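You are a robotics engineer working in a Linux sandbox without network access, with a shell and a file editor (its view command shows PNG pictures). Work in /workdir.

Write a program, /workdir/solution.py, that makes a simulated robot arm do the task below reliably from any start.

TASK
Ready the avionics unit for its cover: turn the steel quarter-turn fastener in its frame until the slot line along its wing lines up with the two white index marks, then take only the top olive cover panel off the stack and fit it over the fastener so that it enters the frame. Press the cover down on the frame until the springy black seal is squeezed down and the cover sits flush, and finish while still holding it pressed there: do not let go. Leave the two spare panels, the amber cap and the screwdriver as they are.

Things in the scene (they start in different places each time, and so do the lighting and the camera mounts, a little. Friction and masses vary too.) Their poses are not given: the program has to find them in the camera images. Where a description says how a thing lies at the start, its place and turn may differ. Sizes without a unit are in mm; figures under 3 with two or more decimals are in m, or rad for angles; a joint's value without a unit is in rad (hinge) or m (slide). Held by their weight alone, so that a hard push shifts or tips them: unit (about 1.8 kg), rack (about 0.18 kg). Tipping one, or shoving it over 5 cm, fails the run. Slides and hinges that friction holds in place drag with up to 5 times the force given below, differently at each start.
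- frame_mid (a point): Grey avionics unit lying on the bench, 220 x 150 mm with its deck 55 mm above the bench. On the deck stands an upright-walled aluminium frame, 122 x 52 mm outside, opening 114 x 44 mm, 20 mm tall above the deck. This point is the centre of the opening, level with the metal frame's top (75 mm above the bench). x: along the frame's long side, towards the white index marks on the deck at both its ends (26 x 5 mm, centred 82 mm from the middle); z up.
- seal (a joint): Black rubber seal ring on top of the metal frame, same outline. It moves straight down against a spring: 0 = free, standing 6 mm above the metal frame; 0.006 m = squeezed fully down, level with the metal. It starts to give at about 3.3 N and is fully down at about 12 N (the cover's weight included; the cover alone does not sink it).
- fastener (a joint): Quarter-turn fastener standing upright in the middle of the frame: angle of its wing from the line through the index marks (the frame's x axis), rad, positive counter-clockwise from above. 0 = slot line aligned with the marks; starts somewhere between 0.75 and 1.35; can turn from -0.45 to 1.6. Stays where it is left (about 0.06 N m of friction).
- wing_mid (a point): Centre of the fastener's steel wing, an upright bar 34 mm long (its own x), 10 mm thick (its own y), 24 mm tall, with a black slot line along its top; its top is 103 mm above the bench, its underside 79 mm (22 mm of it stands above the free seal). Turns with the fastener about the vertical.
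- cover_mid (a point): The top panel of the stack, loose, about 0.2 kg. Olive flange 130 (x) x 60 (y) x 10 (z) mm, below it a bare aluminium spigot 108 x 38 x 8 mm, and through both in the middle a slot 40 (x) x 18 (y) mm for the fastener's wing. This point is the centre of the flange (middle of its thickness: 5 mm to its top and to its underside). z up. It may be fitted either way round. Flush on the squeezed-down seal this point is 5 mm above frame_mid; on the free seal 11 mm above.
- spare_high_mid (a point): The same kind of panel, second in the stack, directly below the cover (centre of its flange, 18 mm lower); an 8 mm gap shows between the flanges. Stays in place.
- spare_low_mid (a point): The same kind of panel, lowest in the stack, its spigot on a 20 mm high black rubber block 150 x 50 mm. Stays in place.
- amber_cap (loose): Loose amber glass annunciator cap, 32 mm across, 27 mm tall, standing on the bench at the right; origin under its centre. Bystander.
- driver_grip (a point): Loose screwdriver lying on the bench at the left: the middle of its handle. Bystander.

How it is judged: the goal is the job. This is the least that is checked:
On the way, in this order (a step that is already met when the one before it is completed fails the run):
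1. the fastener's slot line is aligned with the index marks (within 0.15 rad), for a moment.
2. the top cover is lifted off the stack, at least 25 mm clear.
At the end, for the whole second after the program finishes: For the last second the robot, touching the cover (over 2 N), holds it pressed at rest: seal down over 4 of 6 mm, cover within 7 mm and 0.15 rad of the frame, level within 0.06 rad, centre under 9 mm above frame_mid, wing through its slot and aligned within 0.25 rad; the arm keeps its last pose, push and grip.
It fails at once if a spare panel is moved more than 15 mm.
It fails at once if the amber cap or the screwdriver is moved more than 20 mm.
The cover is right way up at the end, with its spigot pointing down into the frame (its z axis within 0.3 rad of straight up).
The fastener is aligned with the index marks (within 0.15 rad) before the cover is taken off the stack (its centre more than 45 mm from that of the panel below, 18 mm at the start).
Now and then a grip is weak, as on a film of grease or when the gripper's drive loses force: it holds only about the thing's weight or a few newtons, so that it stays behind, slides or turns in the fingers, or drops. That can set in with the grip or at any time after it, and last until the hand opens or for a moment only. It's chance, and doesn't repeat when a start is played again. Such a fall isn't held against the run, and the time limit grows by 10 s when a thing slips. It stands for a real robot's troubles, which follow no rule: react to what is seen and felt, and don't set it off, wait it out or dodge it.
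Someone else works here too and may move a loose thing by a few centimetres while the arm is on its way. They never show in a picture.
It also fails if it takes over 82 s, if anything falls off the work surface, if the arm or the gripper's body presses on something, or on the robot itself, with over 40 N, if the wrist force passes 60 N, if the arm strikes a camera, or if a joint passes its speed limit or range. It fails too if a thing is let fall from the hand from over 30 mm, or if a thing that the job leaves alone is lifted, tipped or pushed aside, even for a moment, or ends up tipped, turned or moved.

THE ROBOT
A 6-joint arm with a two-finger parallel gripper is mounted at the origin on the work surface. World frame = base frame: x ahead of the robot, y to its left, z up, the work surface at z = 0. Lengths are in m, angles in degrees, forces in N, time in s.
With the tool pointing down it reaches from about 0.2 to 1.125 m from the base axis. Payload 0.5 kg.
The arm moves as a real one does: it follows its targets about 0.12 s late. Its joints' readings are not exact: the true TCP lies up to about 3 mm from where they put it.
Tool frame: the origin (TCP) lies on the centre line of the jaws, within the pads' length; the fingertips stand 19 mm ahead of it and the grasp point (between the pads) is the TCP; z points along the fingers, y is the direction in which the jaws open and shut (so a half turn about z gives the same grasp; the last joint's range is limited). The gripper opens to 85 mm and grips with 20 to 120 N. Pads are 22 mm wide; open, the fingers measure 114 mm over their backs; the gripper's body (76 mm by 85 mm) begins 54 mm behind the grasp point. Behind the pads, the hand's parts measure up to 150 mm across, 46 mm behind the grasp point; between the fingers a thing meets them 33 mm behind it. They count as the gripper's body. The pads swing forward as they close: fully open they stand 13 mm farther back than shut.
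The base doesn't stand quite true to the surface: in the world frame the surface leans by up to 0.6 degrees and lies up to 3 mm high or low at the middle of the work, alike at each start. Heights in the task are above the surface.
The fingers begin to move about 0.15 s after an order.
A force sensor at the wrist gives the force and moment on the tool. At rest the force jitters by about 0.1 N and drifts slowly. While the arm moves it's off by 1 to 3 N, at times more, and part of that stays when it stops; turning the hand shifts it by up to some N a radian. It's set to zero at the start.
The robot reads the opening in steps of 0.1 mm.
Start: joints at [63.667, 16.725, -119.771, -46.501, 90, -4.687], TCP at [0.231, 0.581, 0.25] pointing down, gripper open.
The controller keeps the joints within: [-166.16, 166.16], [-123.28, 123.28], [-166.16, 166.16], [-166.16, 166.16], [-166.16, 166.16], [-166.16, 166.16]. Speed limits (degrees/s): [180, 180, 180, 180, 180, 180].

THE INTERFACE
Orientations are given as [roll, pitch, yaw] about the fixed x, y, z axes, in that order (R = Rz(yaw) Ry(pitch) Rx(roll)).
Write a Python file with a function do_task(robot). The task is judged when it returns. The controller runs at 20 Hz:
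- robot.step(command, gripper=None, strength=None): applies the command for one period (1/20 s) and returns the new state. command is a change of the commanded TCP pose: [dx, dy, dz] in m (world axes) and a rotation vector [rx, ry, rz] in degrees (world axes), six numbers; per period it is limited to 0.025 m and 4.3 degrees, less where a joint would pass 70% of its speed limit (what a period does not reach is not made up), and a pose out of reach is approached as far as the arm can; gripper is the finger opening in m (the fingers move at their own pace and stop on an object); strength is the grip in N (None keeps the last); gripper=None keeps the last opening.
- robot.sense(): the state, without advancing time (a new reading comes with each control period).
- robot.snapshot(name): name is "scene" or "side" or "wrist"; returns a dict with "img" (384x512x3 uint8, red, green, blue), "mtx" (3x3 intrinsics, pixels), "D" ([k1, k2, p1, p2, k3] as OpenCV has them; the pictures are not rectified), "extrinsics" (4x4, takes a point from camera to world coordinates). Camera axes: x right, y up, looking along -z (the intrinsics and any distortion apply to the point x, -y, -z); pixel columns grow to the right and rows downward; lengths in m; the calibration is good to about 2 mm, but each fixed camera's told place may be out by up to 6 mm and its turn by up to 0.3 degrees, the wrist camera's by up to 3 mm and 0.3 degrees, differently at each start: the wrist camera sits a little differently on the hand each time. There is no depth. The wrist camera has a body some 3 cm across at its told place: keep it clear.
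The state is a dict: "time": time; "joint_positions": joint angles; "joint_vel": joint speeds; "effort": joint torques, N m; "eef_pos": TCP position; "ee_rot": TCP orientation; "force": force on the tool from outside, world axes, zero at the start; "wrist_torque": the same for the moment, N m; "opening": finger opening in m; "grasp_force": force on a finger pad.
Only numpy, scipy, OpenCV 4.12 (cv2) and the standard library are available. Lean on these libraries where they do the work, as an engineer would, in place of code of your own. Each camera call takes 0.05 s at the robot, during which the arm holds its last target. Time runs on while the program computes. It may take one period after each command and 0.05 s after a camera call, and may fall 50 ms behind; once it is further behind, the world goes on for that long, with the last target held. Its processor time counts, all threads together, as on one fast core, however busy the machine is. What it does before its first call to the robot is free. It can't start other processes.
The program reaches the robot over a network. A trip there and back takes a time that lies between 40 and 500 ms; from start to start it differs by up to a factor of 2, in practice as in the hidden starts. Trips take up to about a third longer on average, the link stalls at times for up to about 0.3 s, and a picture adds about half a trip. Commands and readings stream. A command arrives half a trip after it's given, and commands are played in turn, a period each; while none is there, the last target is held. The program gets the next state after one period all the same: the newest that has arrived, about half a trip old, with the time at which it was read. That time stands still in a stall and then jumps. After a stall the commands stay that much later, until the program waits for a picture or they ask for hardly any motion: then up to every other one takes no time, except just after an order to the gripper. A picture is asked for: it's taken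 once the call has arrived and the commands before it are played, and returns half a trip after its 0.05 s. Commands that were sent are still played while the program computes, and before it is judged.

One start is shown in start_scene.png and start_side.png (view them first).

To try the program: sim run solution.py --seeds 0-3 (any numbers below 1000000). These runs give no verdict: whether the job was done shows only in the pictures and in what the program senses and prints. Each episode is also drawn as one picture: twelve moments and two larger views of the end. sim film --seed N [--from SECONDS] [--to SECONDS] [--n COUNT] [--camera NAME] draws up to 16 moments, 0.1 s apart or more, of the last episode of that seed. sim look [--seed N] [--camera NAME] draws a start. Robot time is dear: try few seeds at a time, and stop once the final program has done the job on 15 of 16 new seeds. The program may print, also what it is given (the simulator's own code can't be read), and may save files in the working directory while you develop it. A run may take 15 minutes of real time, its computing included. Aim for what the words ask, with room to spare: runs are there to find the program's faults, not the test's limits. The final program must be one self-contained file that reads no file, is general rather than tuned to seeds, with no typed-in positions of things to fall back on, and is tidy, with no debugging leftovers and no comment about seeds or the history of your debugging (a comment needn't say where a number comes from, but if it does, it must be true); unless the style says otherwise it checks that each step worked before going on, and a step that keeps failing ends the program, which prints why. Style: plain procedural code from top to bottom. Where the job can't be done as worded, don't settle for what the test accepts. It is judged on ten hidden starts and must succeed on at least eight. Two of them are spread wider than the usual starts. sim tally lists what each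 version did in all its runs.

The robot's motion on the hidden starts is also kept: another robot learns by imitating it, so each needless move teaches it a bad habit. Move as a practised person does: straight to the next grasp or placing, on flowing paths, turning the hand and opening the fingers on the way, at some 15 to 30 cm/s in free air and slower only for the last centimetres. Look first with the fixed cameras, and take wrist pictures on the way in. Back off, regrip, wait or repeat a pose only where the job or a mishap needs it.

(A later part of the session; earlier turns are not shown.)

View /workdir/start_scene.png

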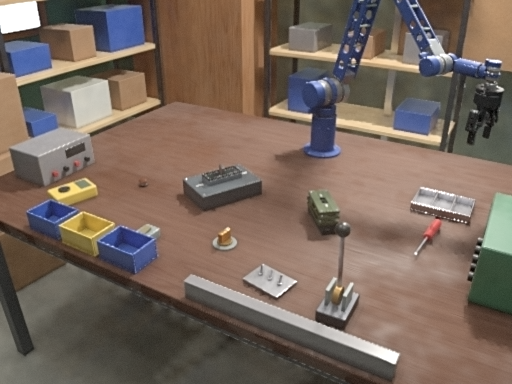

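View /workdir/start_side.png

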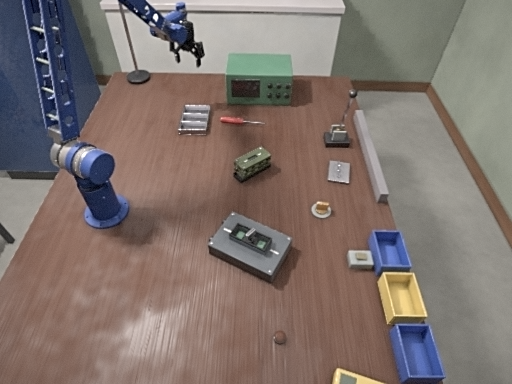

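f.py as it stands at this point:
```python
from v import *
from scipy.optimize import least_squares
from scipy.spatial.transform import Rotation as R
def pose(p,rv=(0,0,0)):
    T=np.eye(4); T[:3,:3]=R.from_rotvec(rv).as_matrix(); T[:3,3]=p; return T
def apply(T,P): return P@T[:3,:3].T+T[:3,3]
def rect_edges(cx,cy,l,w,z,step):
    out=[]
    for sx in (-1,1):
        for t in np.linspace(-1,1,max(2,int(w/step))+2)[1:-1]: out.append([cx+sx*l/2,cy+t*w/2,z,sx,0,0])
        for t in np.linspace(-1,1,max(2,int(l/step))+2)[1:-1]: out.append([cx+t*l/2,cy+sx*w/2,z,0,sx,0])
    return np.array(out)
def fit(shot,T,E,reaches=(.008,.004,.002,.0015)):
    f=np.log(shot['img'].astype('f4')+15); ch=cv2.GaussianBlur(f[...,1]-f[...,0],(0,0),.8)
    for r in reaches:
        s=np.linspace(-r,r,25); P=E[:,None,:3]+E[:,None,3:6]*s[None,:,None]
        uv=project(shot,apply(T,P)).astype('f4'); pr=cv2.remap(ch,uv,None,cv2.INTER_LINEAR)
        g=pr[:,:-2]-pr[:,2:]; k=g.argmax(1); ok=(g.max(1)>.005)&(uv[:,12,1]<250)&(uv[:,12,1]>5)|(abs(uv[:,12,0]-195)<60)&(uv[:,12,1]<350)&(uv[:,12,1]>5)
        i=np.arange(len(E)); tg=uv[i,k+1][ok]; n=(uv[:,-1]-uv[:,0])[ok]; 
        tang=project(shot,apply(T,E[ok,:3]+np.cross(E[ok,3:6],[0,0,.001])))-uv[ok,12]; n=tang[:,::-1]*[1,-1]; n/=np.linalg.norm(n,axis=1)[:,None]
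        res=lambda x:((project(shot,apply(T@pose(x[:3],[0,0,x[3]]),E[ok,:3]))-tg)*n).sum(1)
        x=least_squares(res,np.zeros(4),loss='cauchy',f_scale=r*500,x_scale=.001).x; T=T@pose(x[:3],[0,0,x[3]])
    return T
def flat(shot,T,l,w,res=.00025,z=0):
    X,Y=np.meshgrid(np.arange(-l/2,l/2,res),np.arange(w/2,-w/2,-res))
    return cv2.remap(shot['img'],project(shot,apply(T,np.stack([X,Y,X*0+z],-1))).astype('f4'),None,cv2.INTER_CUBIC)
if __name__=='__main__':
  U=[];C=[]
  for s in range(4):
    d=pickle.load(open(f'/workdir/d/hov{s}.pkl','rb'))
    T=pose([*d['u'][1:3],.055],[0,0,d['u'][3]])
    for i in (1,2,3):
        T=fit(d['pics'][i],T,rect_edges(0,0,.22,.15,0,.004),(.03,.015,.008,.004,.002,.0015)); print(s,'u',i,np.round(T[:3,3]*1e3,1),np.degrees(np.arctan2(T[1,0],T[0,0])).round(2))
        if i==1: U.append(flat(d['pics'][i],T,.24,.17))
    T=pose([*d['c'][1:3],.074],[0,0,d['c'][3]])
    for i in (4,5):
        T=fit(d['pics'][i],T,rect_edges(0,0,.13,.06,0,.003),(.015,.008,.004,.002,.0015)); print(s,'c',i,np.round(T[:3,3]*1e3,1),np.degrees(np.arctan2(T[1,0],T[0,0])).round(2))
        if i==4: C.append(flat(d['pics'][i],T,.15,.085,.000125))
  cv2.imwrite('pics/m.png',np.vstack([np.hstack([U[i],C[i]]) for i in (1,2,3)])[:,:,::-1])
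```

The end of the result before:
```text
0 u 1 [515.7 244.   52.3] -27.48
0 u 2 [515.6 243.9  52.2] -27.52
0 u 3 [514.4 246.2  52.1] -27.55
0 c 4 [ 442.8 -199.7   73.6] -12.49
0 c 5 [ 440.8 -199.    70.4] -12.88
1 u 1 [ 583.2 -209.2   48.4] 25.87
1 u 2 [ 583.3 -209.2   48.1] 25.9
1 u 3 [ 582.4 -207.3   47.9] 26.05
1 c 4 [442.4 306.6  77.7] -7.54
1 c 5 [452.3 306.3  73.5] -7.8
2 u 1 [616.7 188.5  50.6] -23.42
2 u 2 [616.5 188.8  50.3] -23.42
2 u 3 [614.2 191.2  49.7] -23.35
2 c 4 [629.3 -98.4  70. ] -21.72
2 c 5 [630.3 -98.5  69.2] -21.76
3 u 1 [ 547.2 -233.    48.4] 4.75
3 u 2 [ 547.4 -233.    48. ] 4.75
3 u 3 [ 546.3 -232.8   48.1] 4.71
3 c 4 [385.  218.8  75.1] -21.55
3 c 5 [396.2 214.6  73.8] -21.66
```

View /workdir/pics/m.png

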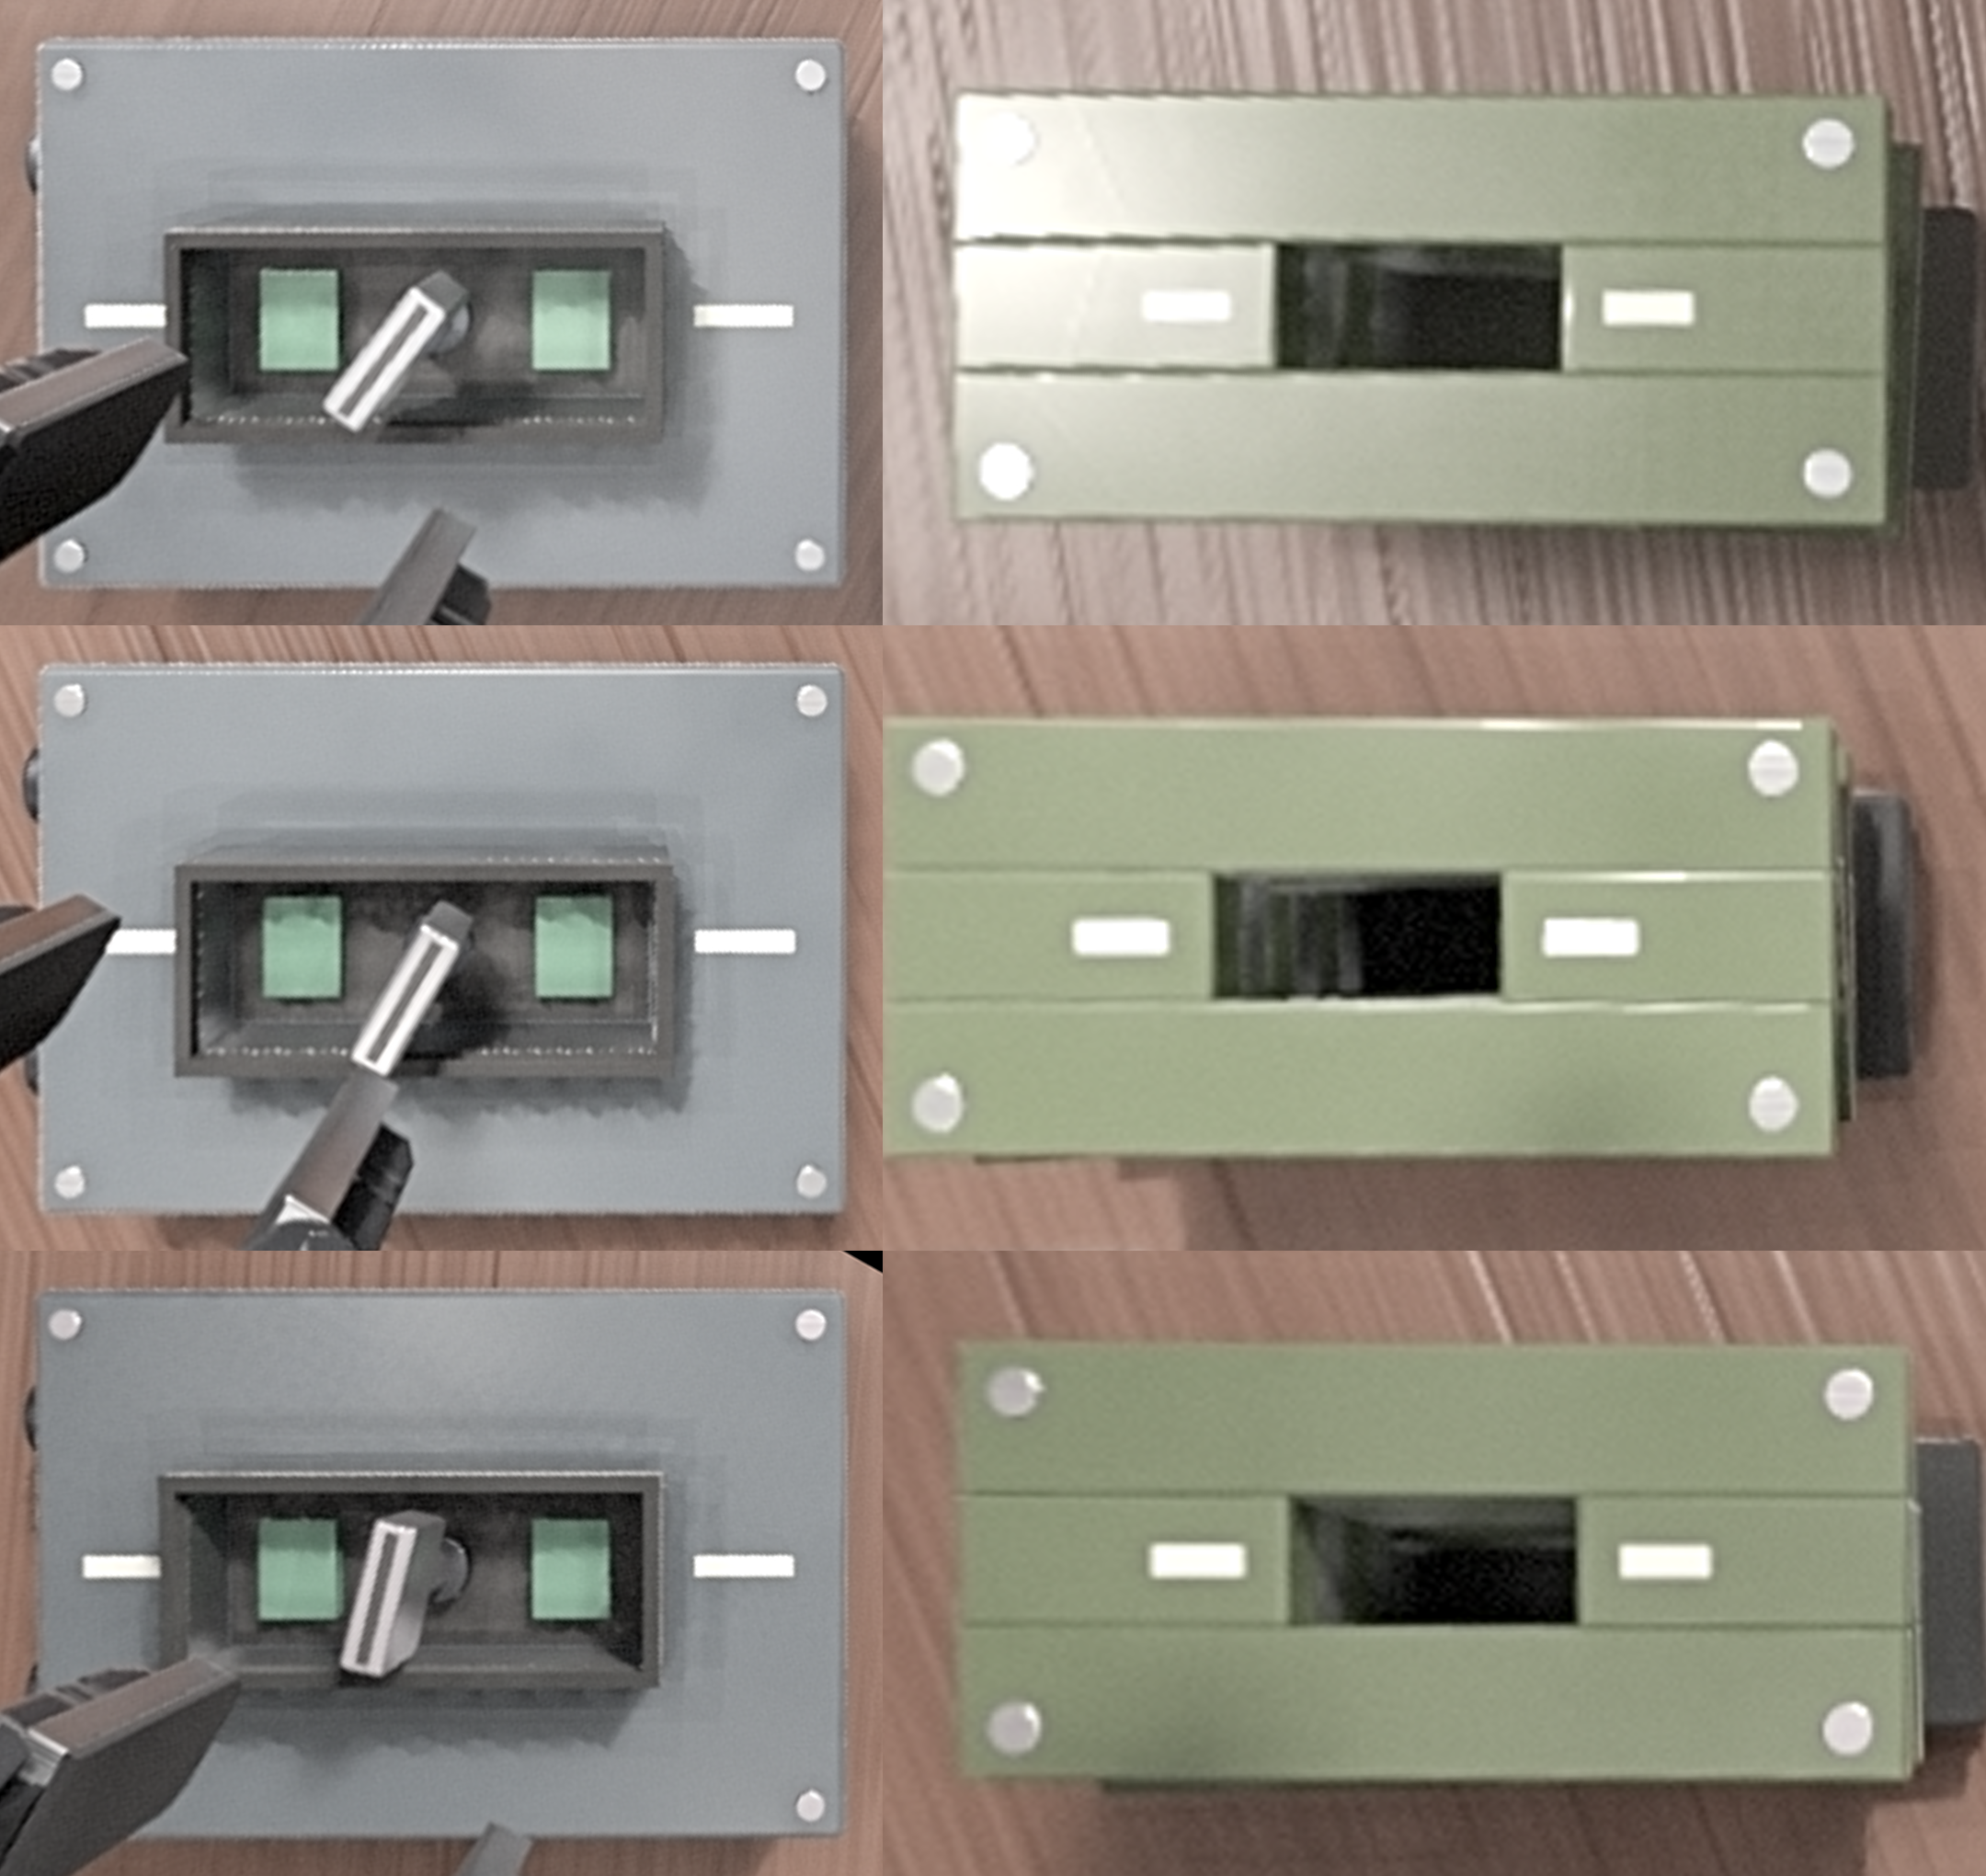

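```bash
cd /workdir; cat > part1.py <<'E'
"""Align the quarter-turn fastener, fit the top cover over it and hold the cover pressed down.

Poses are 4x4 matrices in the world frame; lengths are in m and angles in rad. A unit pose is
the middle of its deck, a cover pose the middle of its top face, a wing pose the middle of the
wing's top face; each has x along the long side and z up.
"""
import cv2
import numpy as np
from scipy.optimize import least_squares
from scipy.spatial.transform import Rotation

cv2.setNumThreads(1)

# ---------------------------------------------------------------- sizes

DECK, DECK_HEIGHT = (0.220, 0.150), 0.055
FRAME, FRAME_TOP, SEAL_TOP = (0.122, 0.052), 0.020, 0.026    # heights above the deck
WING, WING_TOP, WING_START = (0.034, 0.010), 0.048, 1.05
COVER, FLANGE, PANEL = (0.130, 0.060), 0.010, 0.018
STACK_HEIGHT = 0.074


# ---------------------------------------------------------------- poses

def pose(position=(0, 0, 0), rotvec=(0, 0, 0)):
    matrix = np.eye(4)
    matrix[:3, :3] = Rotation.from_rotvec(rotvec).as_matrix()
    matrix[:3, 3] = position
    return matrix


def level(position, yaw):
    return pose(position, (0, 0, yaw))


def raised(matrix, height):
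    return pose((0, 0, height)) @ matrix


def apply(matrix, points):
    return np.asarray(points) @ matrix[:3, :3].T + matrix[:3, 3]


def yaw_of(matrix):
    return np.arctan2(matrix[1, 0], matrix[0, 0])


def tilt_of(matrix):
    return np.arccos(np.clip(abs(matrix[2, 2]), 0, 1))


def half_turn(angle):
    """The angle folded into +-pi/2, for things that look the same after half a turn."""
    return (angle + np.pi / 2) % np.pi - np.pi / 2


def box_corners(size, low, high):
    return np.array([(x * size[0] / 2, y * size[1] / 2, z)
                     for x in (-1, 1) for y in (-1, 1) for z in (low, high)])


# ---------------------------------------------------------------- edge models
# A row is a point, its outward normal, and the picture channel that falls along that normal.

BRIGHT, DARK, GREEN = 0, 1, 2


def rectangle_edges(x, y, z, size, channel, spacing):
    rows = []
    for side in (-1, 1):
        for t in np.linspace(-0.5, 0.5, max(2, int(size[1] / spacing)) + 2)[1:-1]:
            rows.append((x + side * size[0] / 2, y + t * size[1], z, side, 0, 0, channel))
        for t in np.linspace(-0.5, 0.5, max(2, int(size[0] / spacing)) + 2)[1:-1]:
            rows.append((x + t * size[0], y + side * size[1] / 2, z, 0, side, 0, channel))
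    return np.array(rows)


def screw_edges(x, y, z, radius):
    return np.array([(i * x + radius * np.cos(a), j * y + radius * np.sin(a), z,
                      np.cos(a), np.sin(a), 0, BRIGHT)
                     for i in (-1, 1) for j in (-1, 1) for a in np.arange(12) * np.pi / 6])


UNIT_EDGES = np.vstack(
    [rectangle_edges(0, 0, -0.002, DECK, GREEN, 0.008), screw_edges(0.099, 0.064, 0.001, 0.004)]
    + [rectangle_edges(x, 0, 0, (0.026, 0.005), BRIGHT, 0.002) for x in (-0.082, 0.082)]
    + [rectangle_edges(x, 0, 0.002, (0.020, 0.026), BRIGHT, 0.004) for x in (-0.036, 0.036)])
COVER_EDGES = np.vstack(
    [rectangle_edges(0, 0, 0, COVER, GREEN, 0.008), screw_edges(0.057, 0.023, 0.001, 0.0035),
     rectangle_edges(0, 0, 0, (0.040, 0.018), DARK, 0.003)]
    + [rectangle_edges(x, 0, 0, (0.013, 0.0045), BRIGHT, 0.002) for x in (-0.032, 0.032)])
WING_EDGES = np.vstack([rectangle_edges(0, 0, 0, WING, BRIGHT, 0.002),
                        rectangle_edges(0, 0, 0, (0.030, 0.003), DARK, 0.0012)])


# ---------------------------------------------------------------- pictures

def project(view, points):
    """Pixels of world points. Written out because cv2.projectPoints is slow on whole grids."""
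    local = apply(np.linalg.inv(view["extrinsics"]), points)
    depth = np.maximum(-local[..., 2], 0.01)
    x, y = local[..., 0] / depth, -local[..., 1] / depth
    k1, k2, p1, p2, k3 = view["D"]
    r2 = np.minimum(x * x + y * y, 2.0)
    gain = 1 + r2 * (k1 + r2 * (k2 + r2 * k3))
    u = x * gain + 2 * p1 * x * y + p2 * (r2 + 2 * x * x)
    v = y * gain + 2 * p2 * x * y + p1 * (r2 + 2 * y * y)
    mtx = np.asarray(view["mtx"])
    return np.stack([mtx[0, 0] * u + mtx[0, 2], mtx[1, 1] * v + mtx[1, 2]], -1)


def sample(image, pixels):
    return cv2.remap(image, pixels.astype(np.float32), None, cv2.INTER_LINEAR)


def prepared(view):
    """The snapshot with its edge channels and a mask of the pixels that may be used."""
    colour = view["img"].astype(np.float32)
    light = cv2.GaussianBlur(colour.mean(2), (0, 0), 0.6) / 255
    log = np.log(cv2.GaussianBlur(colour, (0, 0), 1.0) + 12)
    channels = np.dstack([light, -light, log[..., 1] - log[..., 0]])
    return dict(view, log=log, channels=channels, clear=np.ones(light.shape, np.float32))


def hiding(view, *bodies):
    """The view with the convex bodies (arrays of world points) masked out."""
    clear = view["clear"].copy()
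    for body in bodies:
        cv2.fillConvexPoly(clear, cv2.convexHull(project(view, body).astype(np.int32)), 0)
    return dict(view, clear=clear)


def tip_reach(opening):
    """How far the fingertips stand ahead of the TCP; the pads swing back on an arc."""
    return 0.019 - 0.013 * (max(opening - 0.012, 0) / 0.073) ** 2.2


def finger_bodies(tcp, opening):
    inner, tip = opening / 2, tip_reach(opening)
    bodies = [apply(tcp, box_corners((0.078, 0.150), -0.056, -0.050))]
    for side in (-1, 1):
        pad = [(x, side * y, z) for x in (-0.014, 0.014) for y in (inner - 0.003, inner + 0.012)
               for z in (tip + 0.002, tip - 0.040)]
        links = [(x, side * y, z) for x in (-0.020, 0.020) for y, z in (
            (inner, tip - 0.036), (inner + 0.030, tip - 0.036), (0.004, -0.060), (0.075, -0.060))]
        bodies += [apply(tcp, pad), apply(tcp, links)]
    return bodies


def grid(plane, half_x, half_y, cell):
    """World points of a raster in the x-y plane of a pose."""
    x, y = np.meshgrid(*(np.arange(-round(h / cell), round(h / cell) + 1) * cell
                         for h in (half_x, half_y)))
    return apply(plane, np.dstack([x, y, np.zeros_like(x)]))


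def ramp(value, zero, one):
    return np.clip((value - zero) / (one - zero), 0, 1)


def inside(points, size, cell):
    return (ramp(abs(points[..., 0]) - size[0] / 2, cell / 2, -cell / 2)
            * ramp(abs(points[..., 1]) - size[1] / 2, cell / 2, -cell / 2))


# ---------------------------------------------------------------- finding things

def rough_pose(views, size, heights, olive):
    """Where both fixed cameras see a grey or an olive slab of this size: (score, pose)."""
    cell, found = 0.005, []
    half = np.hypot(*size) / 2 + 0.02
    yaws = np.radians(np.arange(-90, 90, 6))
    kernels = []
    for yaw in yaws:
        local = grid(level((0, 0, 0), -yaw), half, half, cell)
        core = inside(local, size, cell)
        rim = inside(local, np.add(size, 0.04), cell) - core
        kernels.append((core / core.sum() - rim / rim.sum()).astype(np.float32))
    n = len(kernels[0])
    for height in heights:
        points = grid(pose((0.55, 0, height)), 0.45, 0.65, cell)
        red, green, blue = np.moveaxis([sample(v["log"], project(v, points)) for v in views], 3, 0)
        mask = ramp(red - green, 0.09, 0.03).min(0) * (green > 0).all(0)
        if olive:
            mask *= ramp(green - blue, 0.06, 0.14).max(0) * ramp(green - blue, 0.7, 0.5).min(0)
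            mask *= ramp(green - red, 0.25, 0.17).max(0)
        else:
            mask *= (ramp(green - blue, 0.14, 0.06) * ramp(blue - red, 0.35, 0.22)).min(0)
        mask = mask.astype(np.float32)
        blobs = cv2.filter2D(mask, -1, np.mean(kernels, 0), borderType=cv2.BORDER_CONSTANT)
        padded = np.pad(mask, n // 2 + 5)
        for _ in range(3):
            col, row = cv2.minMaxLoc(blobs)[3]
            cv2.circle(blobs, (col, row), n // 2, -1, -1)
            patch = padded[row:row + n + 10, col:col + n + 10]
            for yaw, kernel in zip(yaws, kernels):
                _, score, _, (i, j) = cv2.minMaxLoc(cv2.matchTemplate(patch, kernel, cv2.TM_CCORR))
                found.append((score, points[row, col] + np.array([i - 5, j - 5, 0]) * cell, yaw))
    score, position, yaw = max(found, key=lambda item: item[0])
    return score, level(position, yaw)


def search(view, edges, guess, reach, turns, cell):
    """The shift and turn, in the guess's own plane, that lays the model on the best edges."""
    half = np.linalg.norm(edges[:, :2], axis=1).max() + cell
    n, m = round(half / cell), round(reach / cell)
    pixels = project(view, grid(guess, (n + m) * cell, (n + m) * cell, cell))
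    flat = sample(view["channels"], pixels)[..., [BRIGHT, GREEN]]
    clear = cv2.erode(sample(view["clear"], pixels), np.ones((3, 3)))
    slopes = np.dstack([cv2.Sobel(flat, cv2.CV_32F, 1, 0), cv2.Sobel(flat, cv2.CV_32F, 0, 1)])
    slopes = cv2.GaussianBlur(np.tanh(slopes / 0.3) * clear[..., None], (0, 0), 0.8)
    layer = (edges[:, 6] == GREEN).astype(int)
    sign = np.where(edges[:, 6] == DARK, 1, -1)
    best = (-np.inf, None)
    for turn in turns:
        spin = level((0, 0, 0), turn)
        col, row = np.round(apply(spin, edges[:, :3])[:, :2].T / cell).astype(int) + n
        normals = apply(spin, edges[:, 3:6]) * sign[:, None]
        kernel = np.zeros((2 * n + 1, 2 * n + 1, 4), np.float32)
        np.add.at(kernel, (row, col, layer), normals[:, 0])
        np.add.at(kernel, (row, col, layer + 2), normals[:, 1])
        _, score, _, (i, j) = cv2.minMaxLoc(cv2.matchTemplate(slopes, kernel, cv2.TM_CCORR))
        if score > best[0]:
            best = (score, guess @ level(((i - m) * cell, (j - m) * cell, 0), turn))
    return best[1]


def match_edges(view, edges, estimate, reach):
    """Look along each normal for its edge: (usable rows, edge pixels, pixel normals, found)."""
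    steps = np.linspace(-reach, reach, 21)
    pixels = project(view, apply(estimate, edges[:, None, :3] + edges[:, None, 3:6] * steps[:, None]))
    usable = sample(view["clear"], pixels).min(1) > 0.99
    rows = np.arange(len(edges))
    profile = sample(view["channels"], pixels)[rows, :, edges[:, 6].astype(int)]
    span = pixels[:, -1] - pixels[:, 0]
    fall = -np.gradient(profile, axis=1) * 20 / np.linalg.norm(span, axis=1)[:, None]
    peak = (fall * (1 - 0.4 * (steps / reach) ** 2))[:, 1:-1].argmax(1) + 1
    before, top, after = (fall[rows, peak + k] for k in (-1, 0, 1))
    between = np.clip(0.5 * (after - before) / np.maximum(2 * top - before - after, 1e-6), -1, 1)
    targets = pixels[rows, peak] + span / 20 * between[:, None]
    along = project(view, apply(estimate, edges[:, :3] + np.cross(edges[:, 3:6], (0, 0, 0.001))))
    normals = (along - pixels[:, 10])[:, ::-1] * (1, -1)
    normals /= np.linalg.norm(normals, axis=1)[:, None]
    return usable, targets, normals, usable & (top > 0.01)


def refine(view, edges, guess, reaches, height_spread, tilt_spread):
    """Fit the model's pose to its edges: (share of the model's visible edges that fit, pose)."""
    weights = 1 / np.array([0.02, 0.02, height_spread, tilt_spread, tilt_spread, 0.5])
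    change = np.zeros(6)
    for reach in reaches:
        usable, targets, normals, found = match_edges(
            view, edges, guess @ pose(change[:3], change[3:]), reach)
        if found.sum() < 20:
            return 0.0, guess

        def misses(x):
            pixels = project(view, apply(guess @ pose(x[:3], x[3:]), edges[found, :3]))
            return ((pixels - targets[found]) * normals[found]).sum(1)

        def residuals(x):
            miss = misses(x)
            return np.append(miss / (1 + (miss / (500 * reach)) ** 2) ** 0.4, x * weights)

        change = least_squares(residuals, change, method="lm", x_scale="jac", ftol=1e-4).x
    share = (abs(misses(change)) < 1.2).sum() / max(usable.sum(), len(edges) / 4)
    return share, guess @ pose(change[:3], change[3:])


def without_frame(view, unit):
    """The view less the frame's walls and the wing, which hide parts of the deck."""
    bodies = [pose((0, 0, 0)), ]
    walls = [apply(unit @ pose((x, y, 0)), box_corners(size, 0.004, SEAL_TOP))
             for x, y, size in ((0.059, 0, (0.005, 0.052)), (-0.059, 0, (0.005, 0.052)),
                                (0, 0.024, (0.122, 0.005)), (0, -0.024, (0.122, 0.005)))]
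    return hiding(view, *walls, apply(unit, box_corners((0.030, 0.030), SEAL_TOP, WING_TOP)))


def see_unit(view, guess, height_spread):
    start = search(view, UNIT_EDGES, guess, 0.06, np.radians(np.arange(-15, 16, 2.5)), 0.002)
    return refine(without_frame(view, start), UNIT_EDGES, start,
                  (0.005, 0.003, 0.002, 0.0015), height_spread, 0.003)


def see_wing(view, unit, angles):
    start = search(view, WING_EDGES, unit @ pose((0, 0, WING_TOP)), 0.003, angles, 0.0005)
    return refine(view, WING_EDGES, start, (0.0012, 0.001), 0.0002, 0.001)


def see_cover(view, guess, turn_range, tilt_spread):
    turns = np.arange(-turn_range, turn_range + 0.01, 0.05)
    start = search(view, COVER_EDGES, guess, 0.06, turns, 0.0015)
    return refine(view, COVER_EDGES, start, (0.005, 0.003, 0.002, 0.0015), 0.02, tilt_spread)
E
sed -i '/bodies = \[pose((0, 0, 0)), \]/d' part1.py
cat > t1.py <<'E'
from part1 import *
import pickle,time
np.set_printoptions(precision=2,suppress=True,linewidth=200)
def tcp_of(s): 
    T=np.eye(4);T[:3,:3]=Rotation.from_euler('xyz',s['ee_rot'],degrees=True).as_matrix();T[:3,3]=s['eef_pos'];return T
def desc(T): return '%s yaw %.2f tilt %s'%(T[:3,3]*1e3,np.degrees(yaw_of(T)),np.degrees(T[:2,2]))
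def draw(v,items):
    im=(v['img'][:,:,::-1]*(.6+.4*v['clear'][...,None])).astype('u1'); im=cv2.resize(im,None,fx=1.5,fy=1.5)
    for E,T in items:
        for p in project(v,apply(T,E[:,:3])): cv2.circle(im,tuple(((p+.5)*1.5-.5).round().astype(int).tolist()),1,(0,0,255),-1)
    return im
def resid(v,E,T):
    u,t,n,f=match_edges(v,E,T,.002); a=project(v,apply(T,E[:,:3])); b=project(v,apply(T,E[:,:3]+E[:,3:6]*.001))
    return np.where(f,((t-a)*n).sum(1)/((b-a)*n).sum(1),np.nan)
def report(E,Rs):
    r=np.array(Rs); import collections; g=collections.defaultdict(list)
    for i,e in enumerate(E):
        if abs(abs(e[3])-1)>1e-6 and abs(abs(e[4])-1)>1e-6: continue
        k=(int(e[6]),round(e[2]*1e3,1),'x' if abs(e[3])>.5 else 'y',round((e[0] if abs(e[3])>.5 else e[1])*1e3,1),int(round(e[3]+e[4]))); g[k]+=list(r[:,i])
    for k in sorted(g):
        x=np.array(g[k]);x=x[~np.isnan(x)]
        if len(x): print(k,'-> %.2f'%(k[3]+k[4]*np.median(x)),'iqr %.2f'%np.subtract(*np.percentile(x,[75,25])),len(x))
if __name__=='__main__':
  for s in range(12):
    d=pickle.load(open(f'/workdir/d/start{s}.pkl','rb')); t=time.time(); vs=[prepared(d[n]) for n in ('side','scene')]
    a,u=rough_pose(vs,DECK,[.055],False);b,c=rough_pose(vs,COVER,[.074],True); print(s,'%.2f %.2f'%(a,b),desc(u),desc(c),'%.2f'%(time.time()-t))
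  rows=[];RU=[];RC=[];RW=[]
  for s in range(4):
    d=pickle.load(open(f'/workdir/d/hov{s}.pkl','rb')); row=[]
    for i,p in enumerate(d['pics']):
        t=time.time();v=prepared(p); v=hiding(v,*finger_bodies(tcp_of(p['state']),p['state']['opening']))
        if i<4:
            q,T=see_unit(v,level([*d['u'][1:3],.055],d['u'][3]),.02); qw,W=see_wing(v,T,np.arange(-.5,1.65,.06))
            print(s,p['tag'],'%.2f'%q,desc(T),'wing %.2f'%qw,desc(np.linalg.inv(T)@W),'%.2f'%(time.time()-t)); im=draw(without_frame(v,T),[(UNIT_EDGES,T),(WING_EDGES,W)]); RU.append(resid(without_frame(v,T),UNIT_EDGES,T));RW.append(resid(v,WING_EDGES,W))
        else:
            q,T=see_cover(v,level([*d['c'][1:3],.074],d['c'][3]),.3,.003); print(s,p['tag'],'%.2f'%q,desc(T),'%.2f'%(time.time()-t)); im=draw(v,[(COVER_EDGES,T)]);RC.append(resid(v,COVER_EDGES,T))
        if i in (2,3,5): row.append(im)
    rows.append(np.hstack(row))
  cv2.imwrite('pics/m.png',np.vstack(rows[:3]))
  report(UNIT_EDGES,RU);print();report(COVER_EDGES,RC);print();report(WING_EDGES,RW)
E
python3 t1.py
```

View /workdir/pics/m.png

```text
0 0.90 0.86 [515. 240.  55.] yaw -30.00 tilt [ 0. -0.] [ 440. -200.   74.] yaw -12.00 tilt [ 0. -0.] 0.23
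1 0.70 0.74 [ 585. -205.   55.] yaw 24.00 tilt [0. 0.] [450. 305.  74.] yaw -6.00 tilt [ 0. -0.] 0.17
2 0.86 0.62 [615. 210.  55.] yaw -24.00 tilt [ 0. -0.] [635. -85.  74.] yaw -18.00 tilt [ 0. -0.] 0.17
3 0.72 0.79 [ 575. -245.   55.] yaw 6.00 tilt [0. 0.] [395. 215.  74.] yaw -18.00 tilt [ 0. -0.] 0.15
4 0.81 0.76 [505. 160.  55.] yaw -24.00 tilt [ 0. -0.] [ 625. -200.   74.] yaw 0.00 tilt [0. 0.] 0.18
5 0.90 0.86 [ 445. -100.   55.] yaw -12.00 tilt [ 0. -0.] [630. 190.  74.] yaw -12.00 tilt [ 0. -0.] 0.16
6 0.86 0.82 [465. 260.  55.] yaw -6.00 tilt [ 0. -0.] [645. -65.  74.] yaw -12.00 tilt [ 0. -0.] 0.16
7 0.78 0.82 [ 455. -240.   55.] yaw -12.00 tilt [ 0. -0.] [550. 130.  74.] yaw 0.00 tilt [0. 0.] 0.15
8 0.77 0.65 [535. 135.  55.] yaw 18.00 tilt [0. 0.] [ 575. -165.   74.] yaw -12.00 tilt [ 0. -0.] 0.17
9 0.70 0.83 [ 615. -215.   55.] yaw 12.00 tilt [0. 0.] [480. 240.  74.] yaw 42.00 tilt [0. 0.] 0.15
10 0.86 0.78 [645. 165.  55.] yaw -18.00 tilt [ 0. -0.] [ 645. -145.   74.] yaw 42.00 tilt [0. 0.] 0.16
11 0.86 0.79 [560. 210.  55.] yaw -30.00 tilt [ 0. -0.] [ 525. -265.   74.] yaw -48.00 tilt [ 0. -0.] 0.13
0 u0 0.95 [515.65 243.85  56.01] yaw -27.39 tilt [ 0.02 -0.06] wing 1.00 [ 0.9   0.32 47.99] yaw 46.42 tilt [-0. -0.] 0.32
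0 u0 0.93 [515.7 243.8  56. ] yaw -27.41 tilt [ 0.02 -0.07] wing 0.99 [ 0.85  0.23 47.99] yaw 46.74 tilt [-0. -0.] 0.31
0 u1 0.90 [515.78 243.82  55.35] yaw -27.43 tilt [ 0.03 -0.08] wing 0.97 [ 0.92 -0.03 47.99] yaw 47.15 tilt [-0.  0.] 0.29
0 u2 0.93 [514.35 246.18  55.08] yaw -27.60 tilt [-0.01  0.08] wing 0.99 [ 0.45 -0.78 47.99] yaw 46.37 tilt [-0.  0.] 0.30
0 c0 0.90 [ 440.76 -198.66   71.36] yaw -13.04 tilt [0.01 0.  ] 0.15
0 c1 0.86 [ 440.75 -198.93   70.01] yaw -12.69 tilt [0.02 0.  ] 0.16
1 u0 0.98 [ 583.22 -209.19   51.92] yaw 25.88 tilt [ 0.01 -0.04] wing 1.00 [ 0.93 -0.04 47.99] yaw 52.35 tilt [-0. -0.] 0.30
1 u0 0.99 [ 583.2  -209.24   52.13] yaw 25.86 tilt [ 0.03 -0.02] wing 1.00 [ 1.04  0.11 47.99] yaw 52.27 tilt [-0. -0.] 0.30
1 u1 0.87 [ 583.27 -209.19   51.42] yaw 25.88 tilt [-0.01  0.  ] wing 1.00 [ 1.05 -0.29 48.  ] yaw 52.85 tilt [-0.  0.] 0.30
1 u2 0.90 [ 582.38 -207.03   50.31] yaw 25.81 tilt [-0.03  0.  ] wing 1.00 [ 0.28 -0.81 48.  ] yaw 51.53 tilt [-0.  0.] 0.28
1 c0 0.92 [438.55 308.49  73.48] yaw -7.89 tilt [0.01 0.01] 0.15
1 c1 0.87 [438.65 308.65  73.26] yaw -8.10 tilt [0.01 0.01] 0.17
2 u0 0.94 [616.94 188.5   53.88] yaw -23.38 tilt [0.01 0.03] wing 1.00 [ 0.77 -0.29 48.  ] yaw 60.32 tilt [0. 0.] 0.30
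2 u0 0.94 [616.73 188.69  54.02] yaw -23.48 tilt [ 0.03 -0.01] wing 1.00 [ 0.8 -0.1 48. ] yaw 59.94 tilt [-0.  0.] 0.29
2 u1 0.85 [616.59 188.95  53.01] yaw -23.48 tilt [0.04 0.01] wing 0.00 [-3.   2.5 48. ] yaw 84.80 tilt [-0.  0.] 0.26
2 u2 0.91 [614.83 191.12  52.48] yaw -23.46 tilt [0.01 0.06] wing 0.93 [ 0.73  0.1  47.99] yaw 60.59 tilt [-0.  0.] 0.30
2 c0 0.90 [619.48 -94.36  70.6 ] yaw -21.73 tilt [ 0.01 -0.  ] 0.16
2 c1 0.91 [619.29 -93.75  69.02] yaw -21.97 tilt [0.02 0.  ] 0.15
3 u0 0.96 [ 547.34 -233.17   52.26] yaw 4.77 tilt [ 0.05 -0.03] wing 1.00 [ 1.01 -0.14 47.98] yaw 76.09 tilt [-0. -0.] 0.29
3 u0 0.94 [ 547.28 -233.19   52.17] yaw 4.78 tilt [ 0.04 -0.04] wing 1.00 [ 1.03 -0.4  47.98] yaw 76.48 tilt [-0. -0.] 0.28
3 u1 0.88 [ 547.35 -233.2    51.77] yaw 4.80 tilt [ 0.05 -0.03] wing 0.93 [ 0.76 -0.28 47.99] yaw 74.38 tilt [-0.  0.] 0.27
3 u2 0.87 [ 546.29 -232.77   50.32] yaw 4.68 tilt [0.01 0.03] wing 0.00 [ 3.  0. 48.] yaw 33.23 tilt [-0.  0.] 0.23
3 c0 0.95 [384.45 219.73  73.82] yaw -21.95 tilt [0.01 0.01] 0.15
3 c1 0.90 [384.42 219.8   72.65] yaw -21.74 tilt [0.01 0.  ] 0.14
(0, np.float64(0.0), 'x', np.float64(-95.0), -1) -> -94.98 iqr 0.06 4
(0, np.float64(0.0), 'x', np.float64(69.0), -1) -> 68.76 iqr 0.20 32
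(0, np.float64(0.0), 'x', np.float64(95.0), 1) -> 95.25 iqr 0.29 32
(0, np.float64(0.0), 'y', np.float64(-2.5), -1) -> -2.78 iqr 0.24 226
(0, np.float64(0.0), 'y', np.float64(2.5), 1) -> 2.87 iqr 0.20 226
(0, np.float64(1.0), 'x', np.float64(-103.0), -1) -> -103.08 iqr 0.56 11
(0, np.float64(1.0), 'x', np.float64(-95.0), 1) -> -95.14 iqr 0.31 11
(0, np.float64(1.0), 'x', np.float64(95.0), -1) -> 95.97 iqr 0.43 32
(0, np.float64(1.0), 'x', np.float64(103.0), 1) -> 103.57 iqr 0.31 32
(0, np.float64(1.0), 'y', np.float64(-68.0), -1) -> -67.79 iqr 0.36 16
(0, np.float64(1.0), 'y', np.float64(-60.0), 1) -> -60.27 iqr 0.38 16
(0, np.float64(1.0), 'y', np.float64(60.0), -1) -> 60.73 iqr 0.36 27
(0, np.float64(1.0), 'y', np.float64(68.0), 1) -> 68.54 iqr 0.41 27
(0, np.float64(2.0), 'x', np.float64(-46.0), -1) -> -46.82 iqr 0.30 49
(0, np.float64(2.0), 'x', np.float64(-26.0), 1) -> -26.12 iqr 0.31 3
(0, np.float64(2.0), 'x', np.float64(26.0), -1) -> 25.75 iqr 0.29 96
(0, np.float64(2.0), 'x', np.float64(46.0), 1) -> 46.10 iqr 0.32 96
(0, np.float64(2.0), 'y', np.float64(-13.0), -1) -> -13.71 iqr 0.44 104
(0, np.float64(2.0), 'y', np.float64(13.0), 1) -> 12.70 iqr 0.52 121
(2, np.float64(-2.0), 'x', np.float64(-110.0), -1) -> -109.66 iqr 0.71 66
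(2, np.float64(-2.0), 'x', np.float64(110.0), 1) -> 109.90 iqr 0.41 273
(2, np.float64(-2.0), 'y', np.float64(-75.0), -1) -> -74.60 iqr 0.65 148
(2, np.float64(-2.0), 'y', np.float64(75.0), 1) -> 74.94 iqr 0.29 385

(0, np.float64(0.0), 'x', np.float64(25.5), -1) -> 25.70 iqr 0.22 16
(0, np.float64(0.0), 'x', np.float64(38.5), 1) -> 38.30 iqr 0.26 16
(0, np.float64(0.0), 'y', np.float64(-2.2), -1) -> -2.15 iqr 0.24 48
(0, np.float64(0.0), 'y', np.float64(2.2), 1) -> 2.20 iqr 0.15 48
(0, np.float64(1.0), 'x', np.float64(53.5), -1) -> 53.67 iqr 0.18 16
(0, np.float64(1.0), 'x', np.float64(60.5), 1) -> 60.25 iqr 0.21 16
(0, np.float64(1.0), 'y', np.float64(-26.5), -1) -> -26.20 iqr 0.45 8
(0, np.float64(1.0), 'y', np.float64(-19.5), 1) -> -19.35 iqr 0.21 8
(0, np.float64(1.0), 'y', np.float64(19.5), -1) -> 19.46 iqr 0.30 8
(0, np.float64(1.0), 'y', np.float64(26.5), 1) -> 26.10 iqr 0.36 8
(1, np.float64(0.0), 'x', np.float64(20.0), 1) -> 19.87 iqr 0.22 40
(1, np.float64(0.0), 'y', np.float64(-9.0), -1) -> -8.74 iqr 0.63 60
(1, np.float64(0.0), 'y', np.float64(9.0), 1) -> 9.08 iqr 0.41 60
(2, np.float64(0.0), 'x', np.float64(65.0), 1) -> 65.35 iqr 1.02 28
(2, np.float64(0.0), 'y', np.float64(-30.0), -1) -> -30.40 iqr 0.32 69
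(2, np.float64(0.0), 'y', np.float64(30.0), 1) -> 29.96 iqr 0.29 68

(0, np.float64(0.0), 'x', np.float64(-17.0), -1) -> -16.50 iqr 0.29 32
(0, np.float64(0.0), 'x', np.float64(17.0), 1) -> 16.90 iqr 0.39 79
(0, np.float64(0.0), 'y', np.float64(-5.0), -1) -> -4.85 iqr 0.29 195
(0, np.float64(0.0), 'y', np.float64(5.0), 1) -> 4.74 iqr 0.41 177
(1, np.float64(0.0), 'x', np.float64(-15.0), -1) -> -14.73 iqr 0.42 14
(1, np.float64(0.0), 'x', np.float64(15.0), 1) -> 14.91 iqr 0.33 30
(1, np.float64(0.0), 'y', np.float64(-1.5), -1) -> -1.37 iqr 0.23 274
(1, np.float64(0.0), 'y', np.float64(1.5), 1) -> 1.29 iqr 0.40 269
```

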